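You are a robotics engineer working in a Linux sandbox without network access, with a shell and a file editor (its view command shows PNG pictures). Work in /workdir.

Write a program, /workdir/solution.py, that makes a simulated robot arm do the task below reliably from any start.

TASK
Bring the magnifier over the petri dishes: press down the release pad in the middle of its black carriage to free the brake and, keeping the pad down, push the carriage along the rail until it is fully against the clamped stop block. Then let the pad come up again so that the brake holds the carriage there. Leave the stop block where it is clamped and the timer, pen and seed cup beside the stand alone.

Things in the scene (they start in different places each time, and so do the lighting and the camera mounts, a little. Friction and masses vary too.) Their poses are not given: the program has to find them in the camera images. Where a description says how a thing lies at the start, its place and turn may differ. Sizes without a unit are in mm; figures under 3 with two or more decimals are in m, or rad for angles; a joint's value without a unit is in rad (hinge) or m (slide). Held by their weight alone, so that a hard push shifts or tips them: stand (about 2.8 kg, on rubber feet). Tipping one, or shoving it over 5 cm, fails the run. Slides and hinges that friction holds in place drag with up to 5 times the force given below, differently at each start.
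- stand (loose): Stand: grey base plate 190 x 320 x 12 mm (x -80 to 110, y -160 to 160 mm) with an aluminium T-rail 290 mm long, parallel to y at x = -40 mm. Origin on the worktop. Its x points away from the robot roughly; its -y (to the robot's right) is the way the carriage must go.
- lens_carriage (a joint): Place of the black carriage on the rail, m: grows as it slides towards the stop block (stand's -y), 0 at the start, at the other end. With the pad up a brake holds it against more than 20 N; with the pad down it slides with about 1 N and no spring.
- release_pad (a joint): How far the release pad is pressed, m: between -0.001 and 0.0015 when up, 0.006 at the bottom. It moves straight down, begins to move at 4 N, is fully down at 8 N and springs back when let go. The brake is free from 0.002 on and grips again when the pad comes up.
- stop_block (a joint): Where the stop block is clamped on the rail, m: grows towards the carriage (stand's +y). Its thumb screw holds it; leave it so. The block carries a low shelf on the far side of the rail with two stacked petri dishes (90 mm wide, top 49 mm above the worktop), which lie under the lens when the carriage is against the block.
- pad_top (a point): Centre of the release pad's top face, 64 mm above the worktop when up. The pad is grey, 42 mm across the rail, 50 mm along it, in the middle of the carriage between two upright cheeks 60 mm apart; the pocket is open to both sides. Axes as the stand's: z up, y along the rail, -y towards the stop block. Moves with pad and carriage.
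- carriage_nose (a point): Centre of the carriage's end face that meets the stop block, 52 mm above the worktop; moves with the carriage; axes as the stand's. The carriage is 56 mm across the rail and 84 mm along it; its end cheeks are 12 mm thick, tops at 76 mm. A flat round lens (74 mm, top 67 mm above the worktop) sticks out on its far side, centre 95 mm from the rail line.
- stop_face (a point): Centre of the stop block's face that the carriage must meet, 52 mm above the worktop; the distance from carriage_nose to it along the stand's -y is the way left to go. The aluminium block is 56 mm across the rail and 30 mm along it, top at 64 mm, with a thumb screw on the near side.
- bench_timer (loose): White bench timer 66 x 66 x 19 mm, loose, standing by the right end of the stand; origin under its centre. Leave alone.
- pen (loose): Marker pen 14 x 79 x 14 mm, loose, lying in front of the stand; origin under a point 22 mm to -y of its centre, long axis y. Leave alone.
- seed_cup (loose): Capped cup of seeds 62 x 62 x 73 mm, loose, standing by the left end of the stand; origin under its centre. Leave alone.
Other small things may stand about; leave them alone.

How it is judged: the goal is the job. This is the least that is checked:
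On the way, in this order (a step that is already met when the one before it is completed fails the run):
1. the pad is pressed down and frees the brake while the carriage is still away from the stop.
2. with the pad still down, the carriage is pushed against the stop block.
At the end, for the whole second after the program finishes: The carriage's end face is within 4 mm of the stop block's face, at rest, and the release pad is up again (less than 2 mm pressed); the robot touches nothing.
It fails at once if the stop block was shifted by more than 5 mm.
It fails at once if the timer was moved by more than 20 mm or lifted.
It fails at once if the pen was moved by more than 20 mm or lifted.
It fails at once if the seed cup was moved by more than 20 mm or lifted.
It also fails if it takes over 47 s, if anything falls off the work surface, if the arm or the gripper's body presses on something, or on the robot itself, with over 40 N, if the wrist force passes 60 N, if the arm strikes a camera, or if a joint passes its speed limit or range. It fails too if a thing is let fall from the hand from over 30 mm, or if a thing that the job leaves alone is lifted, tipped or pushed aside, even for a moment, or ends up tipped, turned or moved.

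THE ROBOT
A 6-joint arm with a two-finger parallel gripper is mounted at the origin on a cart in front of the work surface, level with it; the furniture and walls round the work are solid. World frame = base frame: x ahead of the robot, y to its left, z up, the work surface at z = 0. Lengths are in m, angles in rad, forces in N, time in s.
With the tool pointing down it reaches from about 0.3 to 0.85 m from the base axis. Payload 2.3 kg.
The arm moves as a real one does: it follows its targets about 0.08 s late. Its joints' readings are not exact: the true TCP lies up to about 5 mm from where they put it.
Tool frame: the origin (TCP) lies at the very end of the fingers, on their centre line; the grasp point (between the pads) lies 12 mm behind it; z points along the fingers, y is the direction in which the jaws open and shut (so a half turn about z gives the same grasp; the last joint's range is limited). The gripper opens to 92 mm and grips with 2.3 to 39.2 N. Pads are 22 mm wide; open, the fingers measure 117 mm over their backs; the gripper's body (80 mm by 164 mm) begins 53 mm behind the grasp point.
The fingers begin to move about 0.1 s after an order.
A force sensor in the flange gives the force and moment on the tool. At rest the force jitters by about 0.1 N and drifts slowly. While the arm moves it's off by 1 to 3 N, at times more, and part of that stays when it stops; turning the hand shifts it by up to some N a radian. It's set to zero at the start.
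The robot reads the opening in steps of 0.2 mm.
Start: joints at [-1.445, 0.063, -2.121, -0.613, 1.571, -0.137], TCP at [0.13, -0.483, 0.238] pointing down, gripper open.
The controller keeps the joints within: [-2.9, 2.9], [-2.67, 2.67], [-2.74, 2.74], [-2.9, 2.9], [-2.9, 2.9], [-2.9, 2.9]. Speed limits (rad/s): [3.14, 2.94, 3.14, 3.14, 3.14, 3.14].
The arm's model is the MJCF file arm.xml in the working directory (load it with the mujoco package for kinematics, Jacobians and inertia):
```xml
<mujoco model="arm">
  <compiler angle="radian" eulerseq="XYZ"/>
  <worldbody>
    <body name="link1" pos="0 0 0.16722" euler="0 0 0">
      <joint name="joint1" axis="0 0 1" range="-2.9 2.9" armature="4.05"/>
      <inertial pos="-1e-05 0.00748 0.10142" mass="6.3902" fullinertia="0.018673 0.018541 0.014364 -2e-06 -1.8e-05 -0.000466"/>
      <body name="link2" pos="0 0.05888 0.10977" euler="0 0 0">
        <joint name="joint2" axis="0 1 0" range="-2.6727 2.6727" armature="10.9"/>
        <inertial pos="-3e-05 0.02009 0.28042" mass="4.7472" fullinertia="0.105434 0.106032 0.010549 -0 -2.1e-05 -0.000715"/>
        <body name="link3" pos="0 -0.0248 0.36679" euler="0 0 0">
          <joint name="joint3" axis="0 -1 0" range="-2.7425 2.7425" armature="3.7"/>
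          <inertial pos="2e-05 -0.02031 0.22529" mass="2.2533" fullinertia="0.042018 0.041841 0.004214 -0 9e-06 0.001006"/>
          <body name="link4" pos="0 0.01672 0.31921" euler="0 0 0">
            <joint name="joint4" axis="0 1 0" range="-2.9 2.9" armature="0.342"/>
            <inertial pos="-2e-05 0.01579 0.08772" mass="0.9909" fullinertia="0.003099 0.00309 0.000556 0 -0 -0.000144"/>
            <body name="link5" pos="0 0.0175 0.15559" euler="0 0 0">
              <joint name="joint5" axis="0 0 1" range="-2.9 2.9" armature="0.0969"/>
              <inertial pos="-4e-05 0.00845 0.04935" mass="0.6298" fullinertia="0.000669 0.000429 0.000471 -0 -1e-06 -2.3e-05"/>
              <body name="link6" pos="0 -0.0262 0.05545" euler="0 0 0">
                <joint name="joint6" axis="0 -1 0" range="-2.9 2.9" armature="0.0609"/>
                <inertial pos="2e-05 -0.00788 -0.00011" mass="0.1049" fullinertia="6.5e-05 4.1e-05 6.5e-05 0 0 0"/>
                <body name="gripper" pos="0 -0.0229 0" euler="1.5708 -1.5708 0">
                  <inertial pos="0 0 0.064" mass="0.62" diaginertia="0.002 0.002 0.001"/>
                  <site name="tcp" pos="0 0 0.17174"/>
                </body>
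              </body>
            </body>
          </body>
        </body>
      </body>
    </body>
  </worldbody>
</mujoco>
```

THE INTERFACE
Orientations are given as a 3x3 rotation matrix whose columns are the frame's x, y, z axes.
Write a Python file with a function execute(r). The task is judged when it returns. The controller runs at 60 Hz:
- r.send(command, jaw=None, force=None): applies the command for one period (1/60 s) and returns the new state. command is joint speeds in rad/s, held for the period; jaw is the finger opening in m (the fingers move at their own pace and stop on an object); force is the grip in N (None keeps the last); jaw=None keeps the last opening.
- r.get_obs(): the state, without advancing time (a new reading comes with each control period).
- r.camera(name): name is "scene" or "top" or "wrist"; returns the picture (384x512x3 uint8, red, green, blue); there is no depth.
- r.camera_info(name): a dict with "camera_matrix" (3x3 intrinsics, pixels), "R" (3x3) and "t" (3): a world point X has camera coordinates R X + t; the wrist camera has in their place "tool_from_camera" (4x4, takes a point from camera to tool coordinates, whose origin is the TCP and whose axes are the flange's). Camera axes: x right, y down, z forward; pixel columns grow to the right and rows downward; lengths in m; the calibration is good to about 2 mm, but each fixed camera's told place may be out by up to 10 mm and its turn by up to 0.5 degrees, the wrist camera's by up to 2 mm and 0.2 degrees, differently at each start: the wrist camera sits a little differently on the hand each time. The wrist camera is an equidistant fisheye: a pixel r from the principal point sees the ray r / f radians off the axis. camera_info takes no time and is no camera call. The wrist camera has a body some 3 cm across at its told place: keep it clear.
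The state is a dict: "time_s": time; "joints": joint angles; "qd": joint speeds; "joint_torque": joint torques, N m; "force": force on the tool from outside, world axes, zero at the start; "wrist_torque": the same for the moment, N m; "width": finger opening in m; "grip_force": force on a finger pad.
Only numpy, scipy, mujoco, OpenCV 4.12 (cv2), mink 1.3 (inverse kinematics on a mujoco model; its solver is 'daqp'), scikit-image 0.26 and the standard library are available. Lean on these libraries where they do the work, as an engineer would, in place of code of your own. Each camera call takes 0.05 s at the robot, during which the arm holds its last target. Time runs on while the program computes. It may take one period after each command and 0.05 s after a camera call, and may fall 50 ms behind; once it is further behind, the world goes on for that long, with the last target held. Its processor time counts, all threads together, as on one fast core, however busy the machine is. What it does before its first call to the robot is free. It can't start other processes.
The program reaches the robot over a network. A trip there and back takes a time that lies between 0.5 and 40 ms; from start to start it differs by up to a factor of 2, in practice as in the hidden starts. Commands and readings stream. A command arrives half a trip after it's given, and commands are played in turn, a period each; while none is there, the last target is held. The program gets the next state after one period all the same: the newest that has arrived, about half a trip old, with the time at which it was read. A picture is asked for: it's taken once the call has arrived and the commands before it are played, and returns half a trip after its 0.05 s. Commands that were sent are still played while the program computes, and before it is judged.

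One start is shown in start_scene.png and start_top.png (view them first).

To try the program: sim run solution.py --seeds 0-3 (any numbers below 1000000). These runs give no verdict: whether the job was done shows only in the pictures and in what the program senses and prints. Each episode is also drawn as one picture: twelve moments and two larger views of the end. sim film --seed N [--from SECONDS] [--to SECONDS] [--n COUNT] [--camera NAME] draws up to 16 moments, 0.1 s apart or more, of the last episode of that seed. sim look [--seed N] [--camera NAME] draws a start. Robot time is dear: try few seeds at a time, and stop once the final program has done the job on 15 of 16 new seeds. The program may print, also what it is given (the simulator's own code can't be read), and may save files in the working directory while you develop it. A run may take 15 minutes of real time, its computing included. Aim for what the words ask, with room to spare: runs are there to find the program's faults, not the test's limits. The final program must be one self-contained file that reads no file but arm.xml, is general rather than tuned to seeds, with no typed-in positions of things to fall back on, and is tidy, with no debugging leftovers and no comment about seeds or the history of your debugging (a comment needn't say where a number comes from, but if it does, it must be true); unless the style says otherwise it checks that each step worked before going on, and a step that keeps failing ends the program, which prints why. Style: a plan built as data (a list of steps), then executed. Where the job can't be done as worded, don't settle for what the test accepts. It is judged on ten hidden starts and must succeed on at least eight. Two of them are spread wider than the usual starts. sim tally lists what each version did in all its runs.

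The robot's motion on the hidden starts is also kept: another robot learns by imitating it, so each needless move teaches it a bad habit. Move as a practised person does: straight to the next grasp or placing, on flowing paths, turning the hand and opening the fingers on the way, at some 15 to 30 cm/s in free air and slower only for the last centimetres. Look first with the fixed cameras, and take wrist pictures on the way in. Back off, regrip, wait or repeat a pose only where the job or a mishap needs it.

View /workdir/start_scene.png

View /workdir/start_top.png

```bash
cd /workdir; ls -la; cat arm.xml | head -5; sim --help; nproc
```

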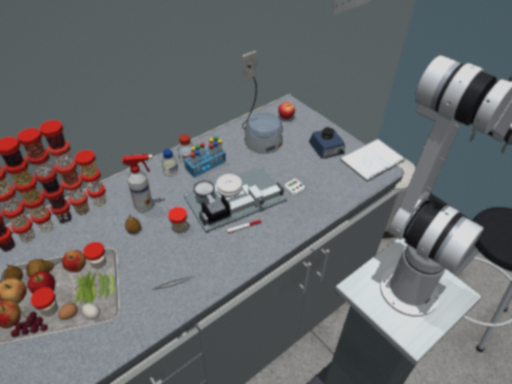

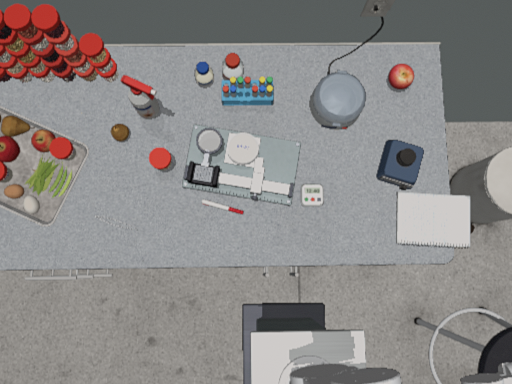

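```text
total 536
drwxr-xr-x  3 agent agent   4096 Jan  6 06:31 .
drwxr-xr-x 23 root  root    4096 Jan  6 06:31 ..
-rw-r--r--  1 agent agent   2093 Jan  1  1970 arm.xml
drwxr-xr-x  2 agent agent   4096 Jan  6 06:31 pics
-rw-r--r--  1 agent agent 247221 Jan  1  1970 start_scene.png
-rw-r--r--  1 agent agent 279565 Jan  1  1970 start_top.png
<mujoco model="arm">
  <compiler angle="radian" eulerseq="XYZ"/>
  <worldbody>
    <body name="link1" pos="0 0 0.16722" euler="0 0 0">
      <joint name="joint1" axis="0 0 1" range="-2.9 2.9" armature="4.05"/>
usage: sim [-h] {run,look,film,tally} ...

positional arguments:
  {run,look,film,tally}

options:
  -h, --help            show this help message and exit
4
```

```bash
cd /workdir; sim run --help; sim look --help; sim film --help; sim tally; ls pics; for s in 0 1 2 3 4 5; do sim look --seed $s --camera top; done; ls pics
```

```bash
cd /workdir; python -c "
import cv2
a=cv2.imread('start_top.png');print(a.shape)
cv2.imwrite('/tmp/a.png',cv2.resize(a[100:240,150:340],None,fx=6,fy=6,interpolation=cv2.INTER_CUBIC))
a=cv2.imread('start_scene.png');print(a.shape)
cv2.imwrite('/tmp/b.png',cv2.resize(a[130:260,150:330],None,fx=6,fy=6,interpolation=cv2.INTER_CUBIC))"
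```

View /tmp/a.png

View /tmp/b.png

```text
usage: sim run [-h] [--seeds SEEDS] [--film] program

positional arguments:
  program

options:
  -h, --help     show this help message and exit
  --seeds SEEDS
  --film
usage: sim look [-h] [--seed SEED] [--camera CAMERA]

options:
  -h, --help       show this help message and exit
  --seed SEED
  --camera CAMERA
usage: sim film [-h] [--seed SEED] [--from START] [--to STOP] [--n N]
                [--camera CAMERA]

options:
  -h, --help       show this help message and exit
  --seed SEED
  --from START
  --to STOP
  --n N
  --camera CAMERA
no runs yet
picture: /workdir/pics/look_1.png
picture: /workdir/pics/look_2.png
picture: /workdir/pics/look_3.png
picture: /workdir/pics/look_4.png
picture: /workdir/pics/look_5.png
picture: /workdir/pics/look_6.png
look_1.png
look_2.png
look_3.png
look_4.png
look_5.png
look_6.png
```

```text
(384, 512, 3)
(384, 512, 3)
```

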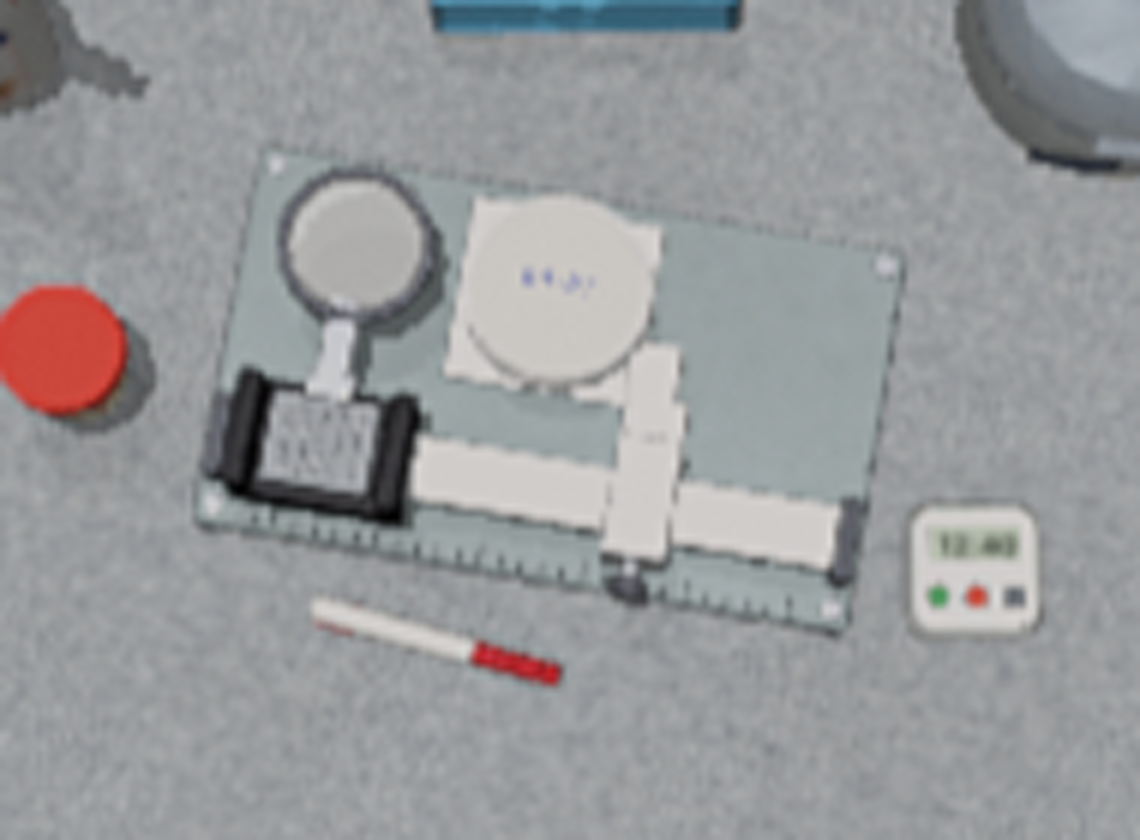

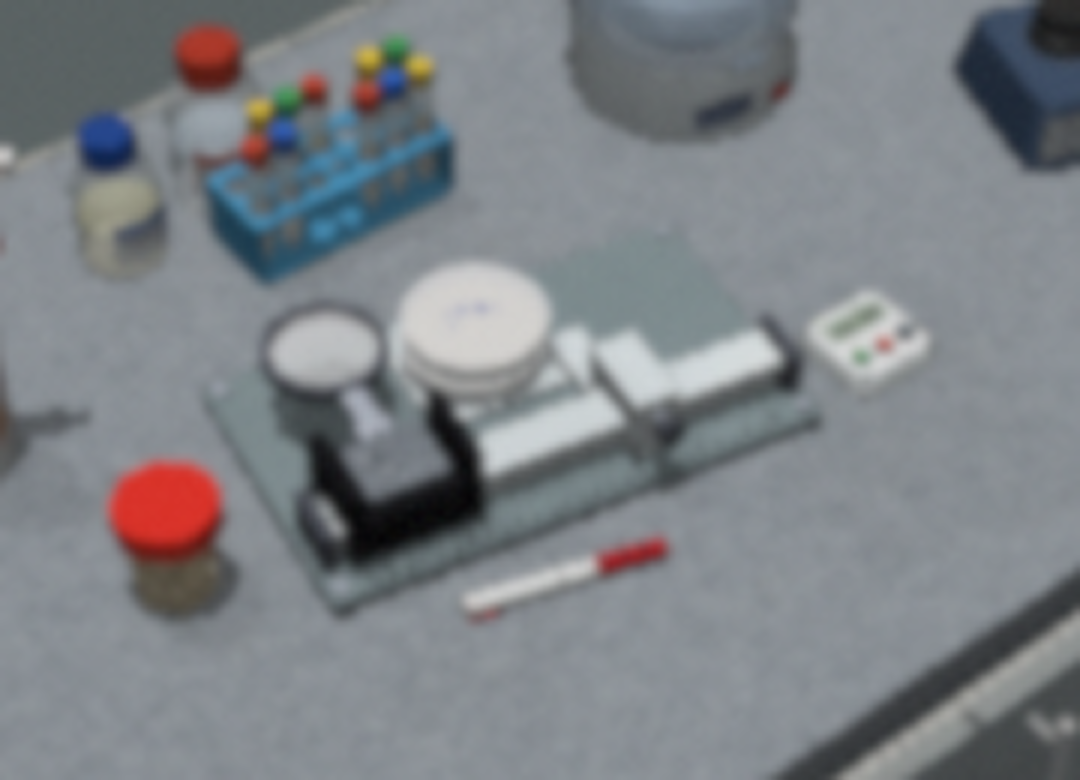

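```bash
cd /workdir; for s in 6 7 8 9 10 11; do sim look --seed $s --camera top; done; python -c "
import cv2,numpy as np
L=[cv2.imread(f'pics/look_{i}.png') for i in range(1,13)];print(L[0].shape)
cv2.imwrite('/tmp/a.png',np.vstack([np.hstack(L[i*3:i*3+3]) for i in range(4)]))"; sim look --seed 0 --camera wrist
```

View /tmp/a.png

View /workdir/pics/look_13.png

```text
picture: /workdir/pics/look_7.png
picture: /workdir/pics/look_8.png
picture: /workdir/pics/look_9.png
picture: /workdir/pics/look_10.png
picture: /workdir/pics/look_11.png
picture: /workdir/pics/look_12.png
(384, 512, 3)
picture: /workdir/pics/look_13.png
```

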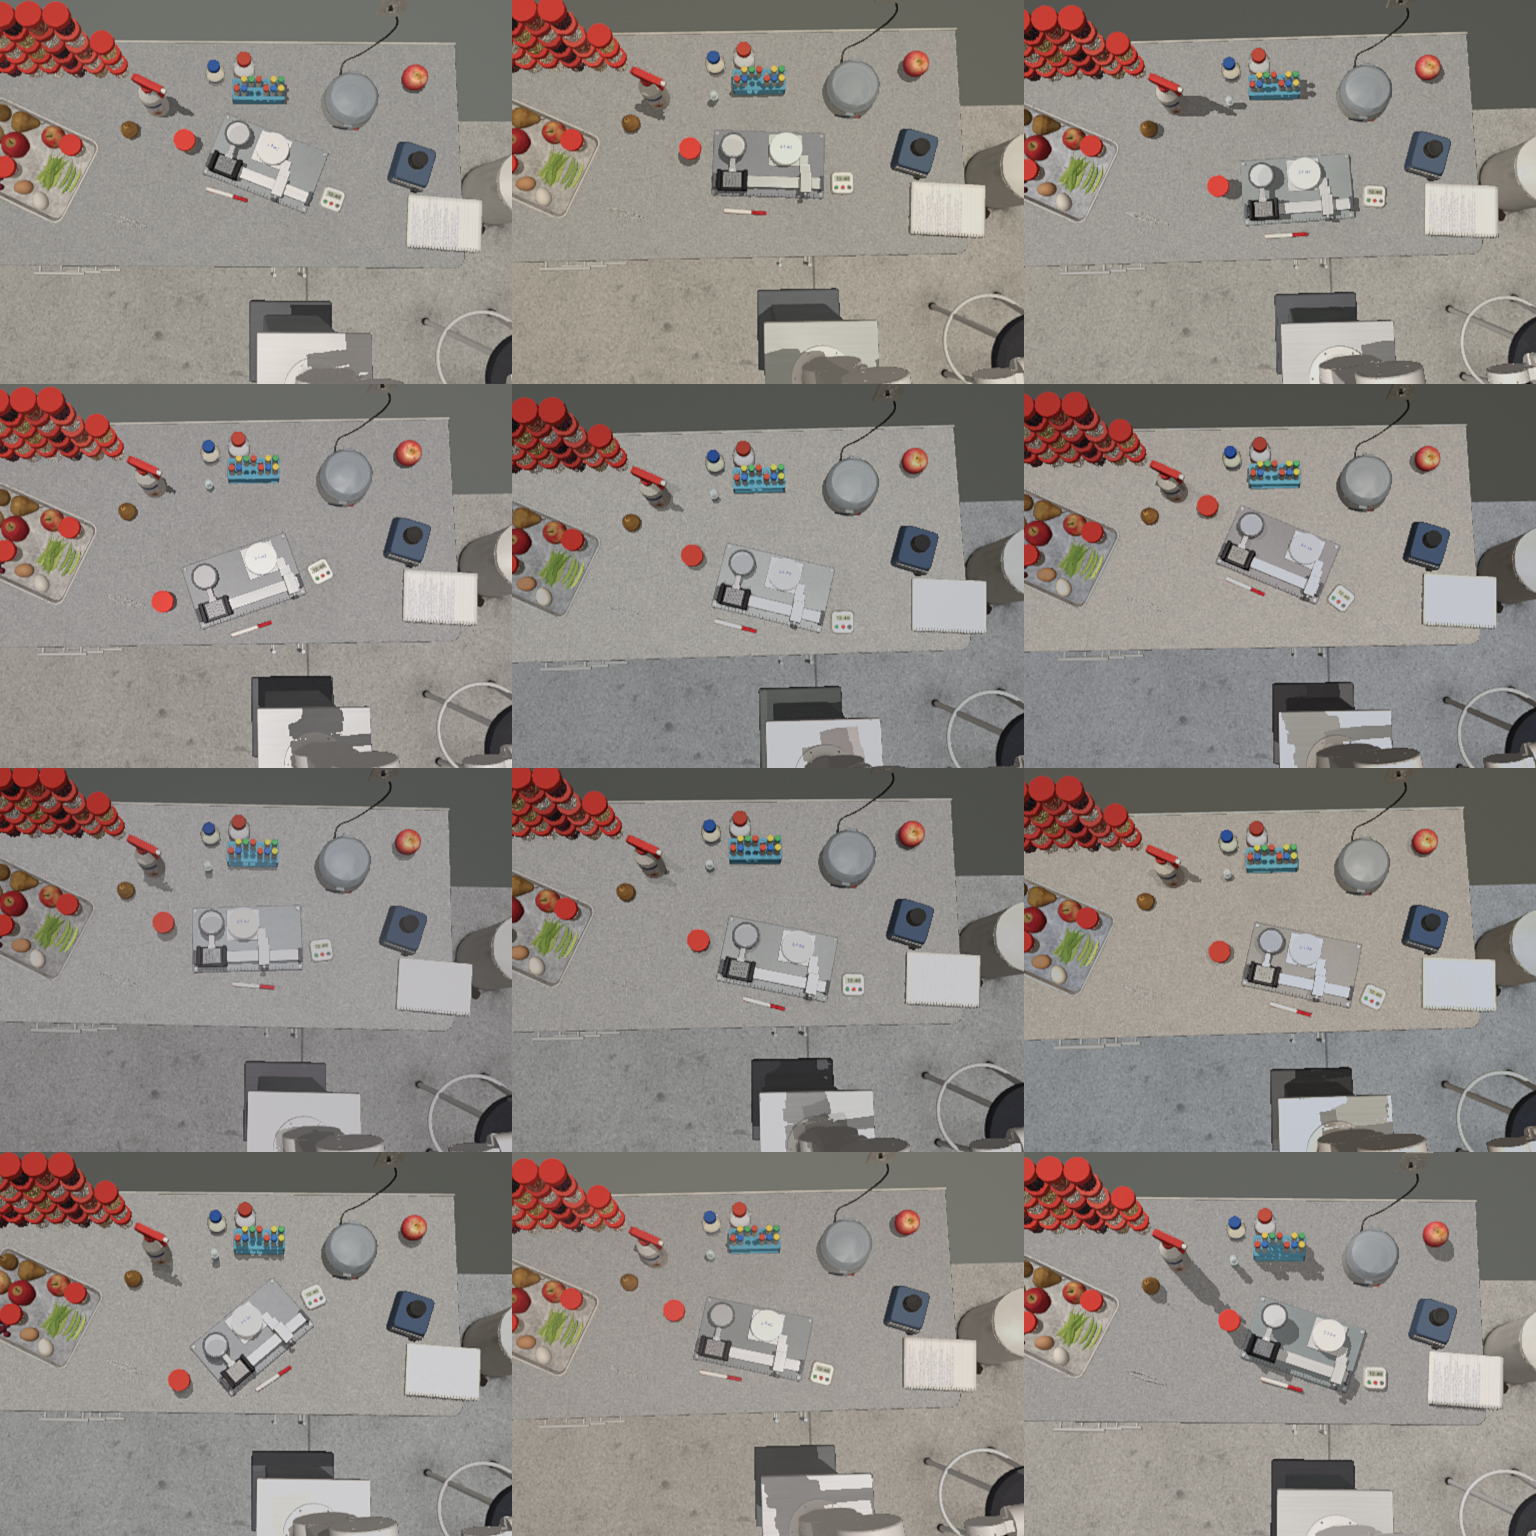

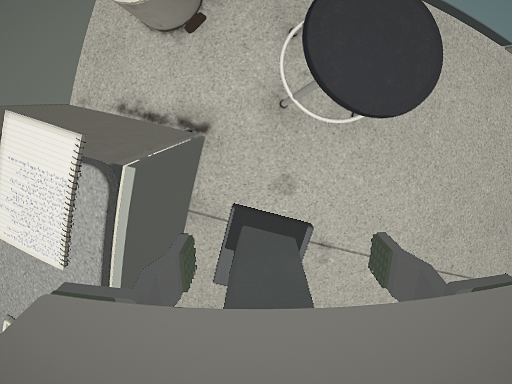

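```bash
cd /workdir; mkdir -p dev data; cat > dev/cap.py <<'E'
import pickle,glob,numpy as np
def execute(r):
    d={n:(r.camera(n),r.camera_info(n)) for n in('top','scene','wrist')}
    d['obs']=r.get_obs()
    k=len(glob.glob('/workdir/data/cap*'))
    import time
    pickle.dump(d,open(f'/workdir/data/cap_{int(d["top"][0].sum())}.pkl','wb'))
    np.set_printoptions(precision=4,suppress=True)
    print(int(d["top"][0].sum()),{n:d[n][1] for n in('top','scene','wrist')},d['obs'])
E
sim run dev/cap.py --seeds 0-3; ls data
```

```text
seed 0: ran (1.46 s)
  peaks (forces smoothed over 0.04 s; joint_speed as a share of its limit): {'wrist_N': 0.02, 'joint_speed': 0.0}
  printed:
    83326864 {'top': {'camera_matrix': array([[515.0726,   0.    , 248.6523],
           [  0.    , 515.0726, 188.0397],
           [  0.    ,   0.    ,   1.    ]]), 'R': array([[-0.0002, -1.    ,  0.0015],
           [-0.9917, -0.    , -0.1287],
           [ 0.1287, -0.0016, -0.9917]]), 't': array([0.185 , 0.5552, 1.4157])}, 'scene': {'camera_matrix': array([[446.3767,   0.    , 253.5708],
           [  0.    , 446.3767, 191.3534],
           [  0.    ,   0.    ,   1.    ]]), 'R': array([[-0.6737, -0.7388, -0.0199],
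           [-0.5332,  0.5045, -0.6791],
           [ 0.5118, -0.4469, -0.7337]]), 't': array([0.4595, 0.2377, 1.3529])}, 'wrist': {'camera_matrix': array([[319.9114,   0.    , 258.8775],
           [  0.    , 319.9114, 197.495 ],
           [  0.    ,   0.    ,   1.    ]]), 'tool_from_camera': array([[-0.0003, -0.9682, -0.2501,  0.067 ],
           [ 1.    , -0.0004,  0.0006, -0.012 ],
           [-0.0006, -0.2501,  0.9682, -0.1513],
           [ 0.    ,  0.    ,  0.    ,  1.    ]])}} {'time_s': 0.1583, 'joints': array([-1.445 ,  0.0634, -2.1215, -0.6126,  1.5708, -0.137 ]), 'qd': array([ 0.0002, -0.0012, -0.0007,  0.0029,  0.0004, -0.0022]), 'joint_torque': array([  0.0177, -18.4263,  13.6165,  -3.6591,   0.0157,   0.004 ]), 'force': array([-0.1734,  0.1165, -0.1861]), 'wrist_torque': array([-0.0022, -0.0036, -0.0061]), 'grip_force': 0.0, 'width': 0.091715}
seed 1: ran (1.46 s)
  peaks (forces smoothed over 0.04 s; joint_speed as a share of its limit): {'wrist_N': 0.02, 'joint_speed': 0.0}
  printed:
    82848301 {'top': {'camera_matrix': array([[515.0726,   0.    , 248.6523],
           [  0.    , 515.0726, 188.0397],
           [  0.    ,   0.    ,   1.    ]]), 'R': array([[-0.0191, -0.9998,  0.0012],
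           [-0.9941,  0.0188, -0.1064],
           [ 0.1064, -0.0032, -0.9943]]), 't': array([0.1832, 0.5139, 1.421 ])}, 'scene': {'camera_matrix': array([[446.3767,   0.    , 253.5708],
           [  0.    , 446.3767, 191.3534],
           [  0.    ,   0.    ,   1.    ]]), 'R': array([[-0.6387, -0.7694, -0.0064],
           [-0.5583,  0.4691, -0.6843],
           [ 0.5295, -0.4335, -0.7292]]), 't': array([0.5045, 0.2665, 1.3392])}, 'wrist': {'camera_matrix': array([[319.9114,   0.    , 258.8775],
           [  0.    , 319.9114, 197.495 ],
           [  0.    ,   0.    ,   1.    ]]), 'tool_from_camera': array([[-0.0003, -0.9682, -0.2501,  0.067 ],
           [ 1.    , -0.0004,  0.0006, -0.012 ],
           [-0.0006, -0.2501,  0.9682, -0.1513],
           [ 0.    ,  0.    ,  0.    ,  1.    ]])}} {'time_s': 0.1583, 'joints': array([-1.445 ,  0.0634, -2.1215, -0.6126,  1.5708, -0.137 ]), 'qd': array([ 0.0018, -0.0028,  0.0019,  0.0018,  0.0015, -0.0003]), 'joint_torque': array([ -0.0265, -18.3925,  13.6286,  -3.6541,  -0.0283,   0.0106]), 'force': array([ 0.0245,  0.1793, -0.088 ]), 'wrist_torque': array([ 0.0004, -0.0105,  0.0026]), 'grip_force': 0.0, 'width': 0.091715}
seed 2: ran (1.46 s)
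  peaks (forces smoothed over 0.04 s; joint_speed as a share of its limit): {'wrist_N': 0.02, 'joint_speed': 0.0}
  printed:
    82401495 {'top': {'camera_matrix': array([[515.0726,   0.    , 248.6523],
           [  0.    , 515.0726, 188.0397],
           [  0.    ,   0.    ,   1.    ]]), 'R': array([[-0.0299, -0.9995, -0.0076],
           [-0.9914,  0.0306, -0.1273],
           [ 0.1275,  0.0037, -0.9918]]), 't': array([0.1904, 0.5358, 1.4429])}, 'scene': {'camera_matrix': array([[446.3767,   0.    , 253.5708],
           [  0.    , 446.3767, 191.3534],
           [  0.    ,   0.    ,   1.    ]]), 'R': array([[-0.6451, -0.7641, -0.0024],
           [-0.5589,  0.4739, -0.6805],
           [ 0.5211, -0.4376, -0.7328]]), 't': array([0.4658, 0.2564, 1.3542])}, 'wrist': {'camera_matrix': array([[319.9114,   0.    , 258.8775],
           [  0.    , 319.9114, 197.495 ],
           [  0.    ,   0.    ,   1.    ]]), 'tool_from_camera': array([[-0.0003, -0.9682, -0.2501,  0.067 ],
           [ 1.    , -0.0004,  0.0006, -0.012 ],
           [-0.0006, -0.2501,  0.9682, -0.1513],
           [ 0.    ,  0.    ,  0.    ,  1.    ]])}} {'time_s': 0.1583, 'joints': array([-1.445 ,  0.0634, -2.1215, -0.6126,  1.5708, -0.137 ]), 'qd': array([ 0.0013, -0.0004, -0.0015, -0.0013,  0.0009,  0.0008]), 'joint_torque': array([  0.0161, -18.3696,  13.6697,  -3.695 ,   0.0031,   0.0054]), 'force': array([-0.2223,  0.1598,  0.1056]), 'wrist_torque': array([0.0002, 0.0059, 0.0032]), 'grip_force': 0.0, 'width': 0.091715}
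seed 3: ran (1.46 s)
  peaks (forces smoothed over 0.04 s; joint_speed as a share of its limit): {'wrist_N': 0.02, 'joint_speed': 0.0}
  printed:
    82815479 {'top': {'camera_matrix': array([[515.0726,   0.    , 248.6523],
           [  0.    , 515.0726, 188.0397],
           [  0.    ,   0.    ,   1.    ]]), 'R': array([[-0.0123, -0.9999, -0.0014],
           [-0.9935,  0.0124, -0.1131],
           [ 0.1131, -0.    , -0.9936]]), 't': array([0.175 , 0.5324, 1.4437])}, 'scene': {'camera_matrix': array([[446.3767,   0.    , 253.5708],
           [  0.    , 446.3767, 191.3534],
           [  0.    ,   0.    ,   1.    ]]), 'R': array([[-0.6263, -0.7794,  0.017 ],
           [-0.5759,  0.4478, -0.684 ],
           [ 0.5255, -0.4382, -0.7293]]), 't': array([0.4772, 0.2813, 1.3549])}, 'wrist': {'camera_matrix': array([[319.9114,   0.    , 258.8775],
           [  0.    , 319.9114, 197.495 ],
           [  0.    ,   0.    ,   1.    ]]), 'tool_from_camera': array([[-0.0003, -0.9682, -0.2501,  0.067 ],
           [ 1.    , -0.0004,  0.0006, -0.012 ],
           [-0.0006, -0.2501,  0.9682, -0.1513],
           [ 0.    ,  0.    ,  0.    ,  1.    ]])}} {'time_s': 0.1583, 'joints': array([-1.445 ,  0.0634, -2.1215, -0.6126,  1.5708, -0.137 ]), 'qd': array([-0.0011,  0.003 ,  0.0006,  0.0013,  0.0006,  0.0001]), 'joint_torque': array([  0.012 , -18.3851,  13.6192,  -3.6539,   0.0075,   0.039 ]), 'force': array([-0.0972,  0.2391,  0.0731]), 'wrist_torque': array([0.0039, 0.0037, 0.003 ]), 'grip_force': 0.0, 'width': 0.091715}
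4 run
cap_82401495.pkl
cap_82815479.pkl
cap_82848301.pkl
cap_83326864.pkl
```

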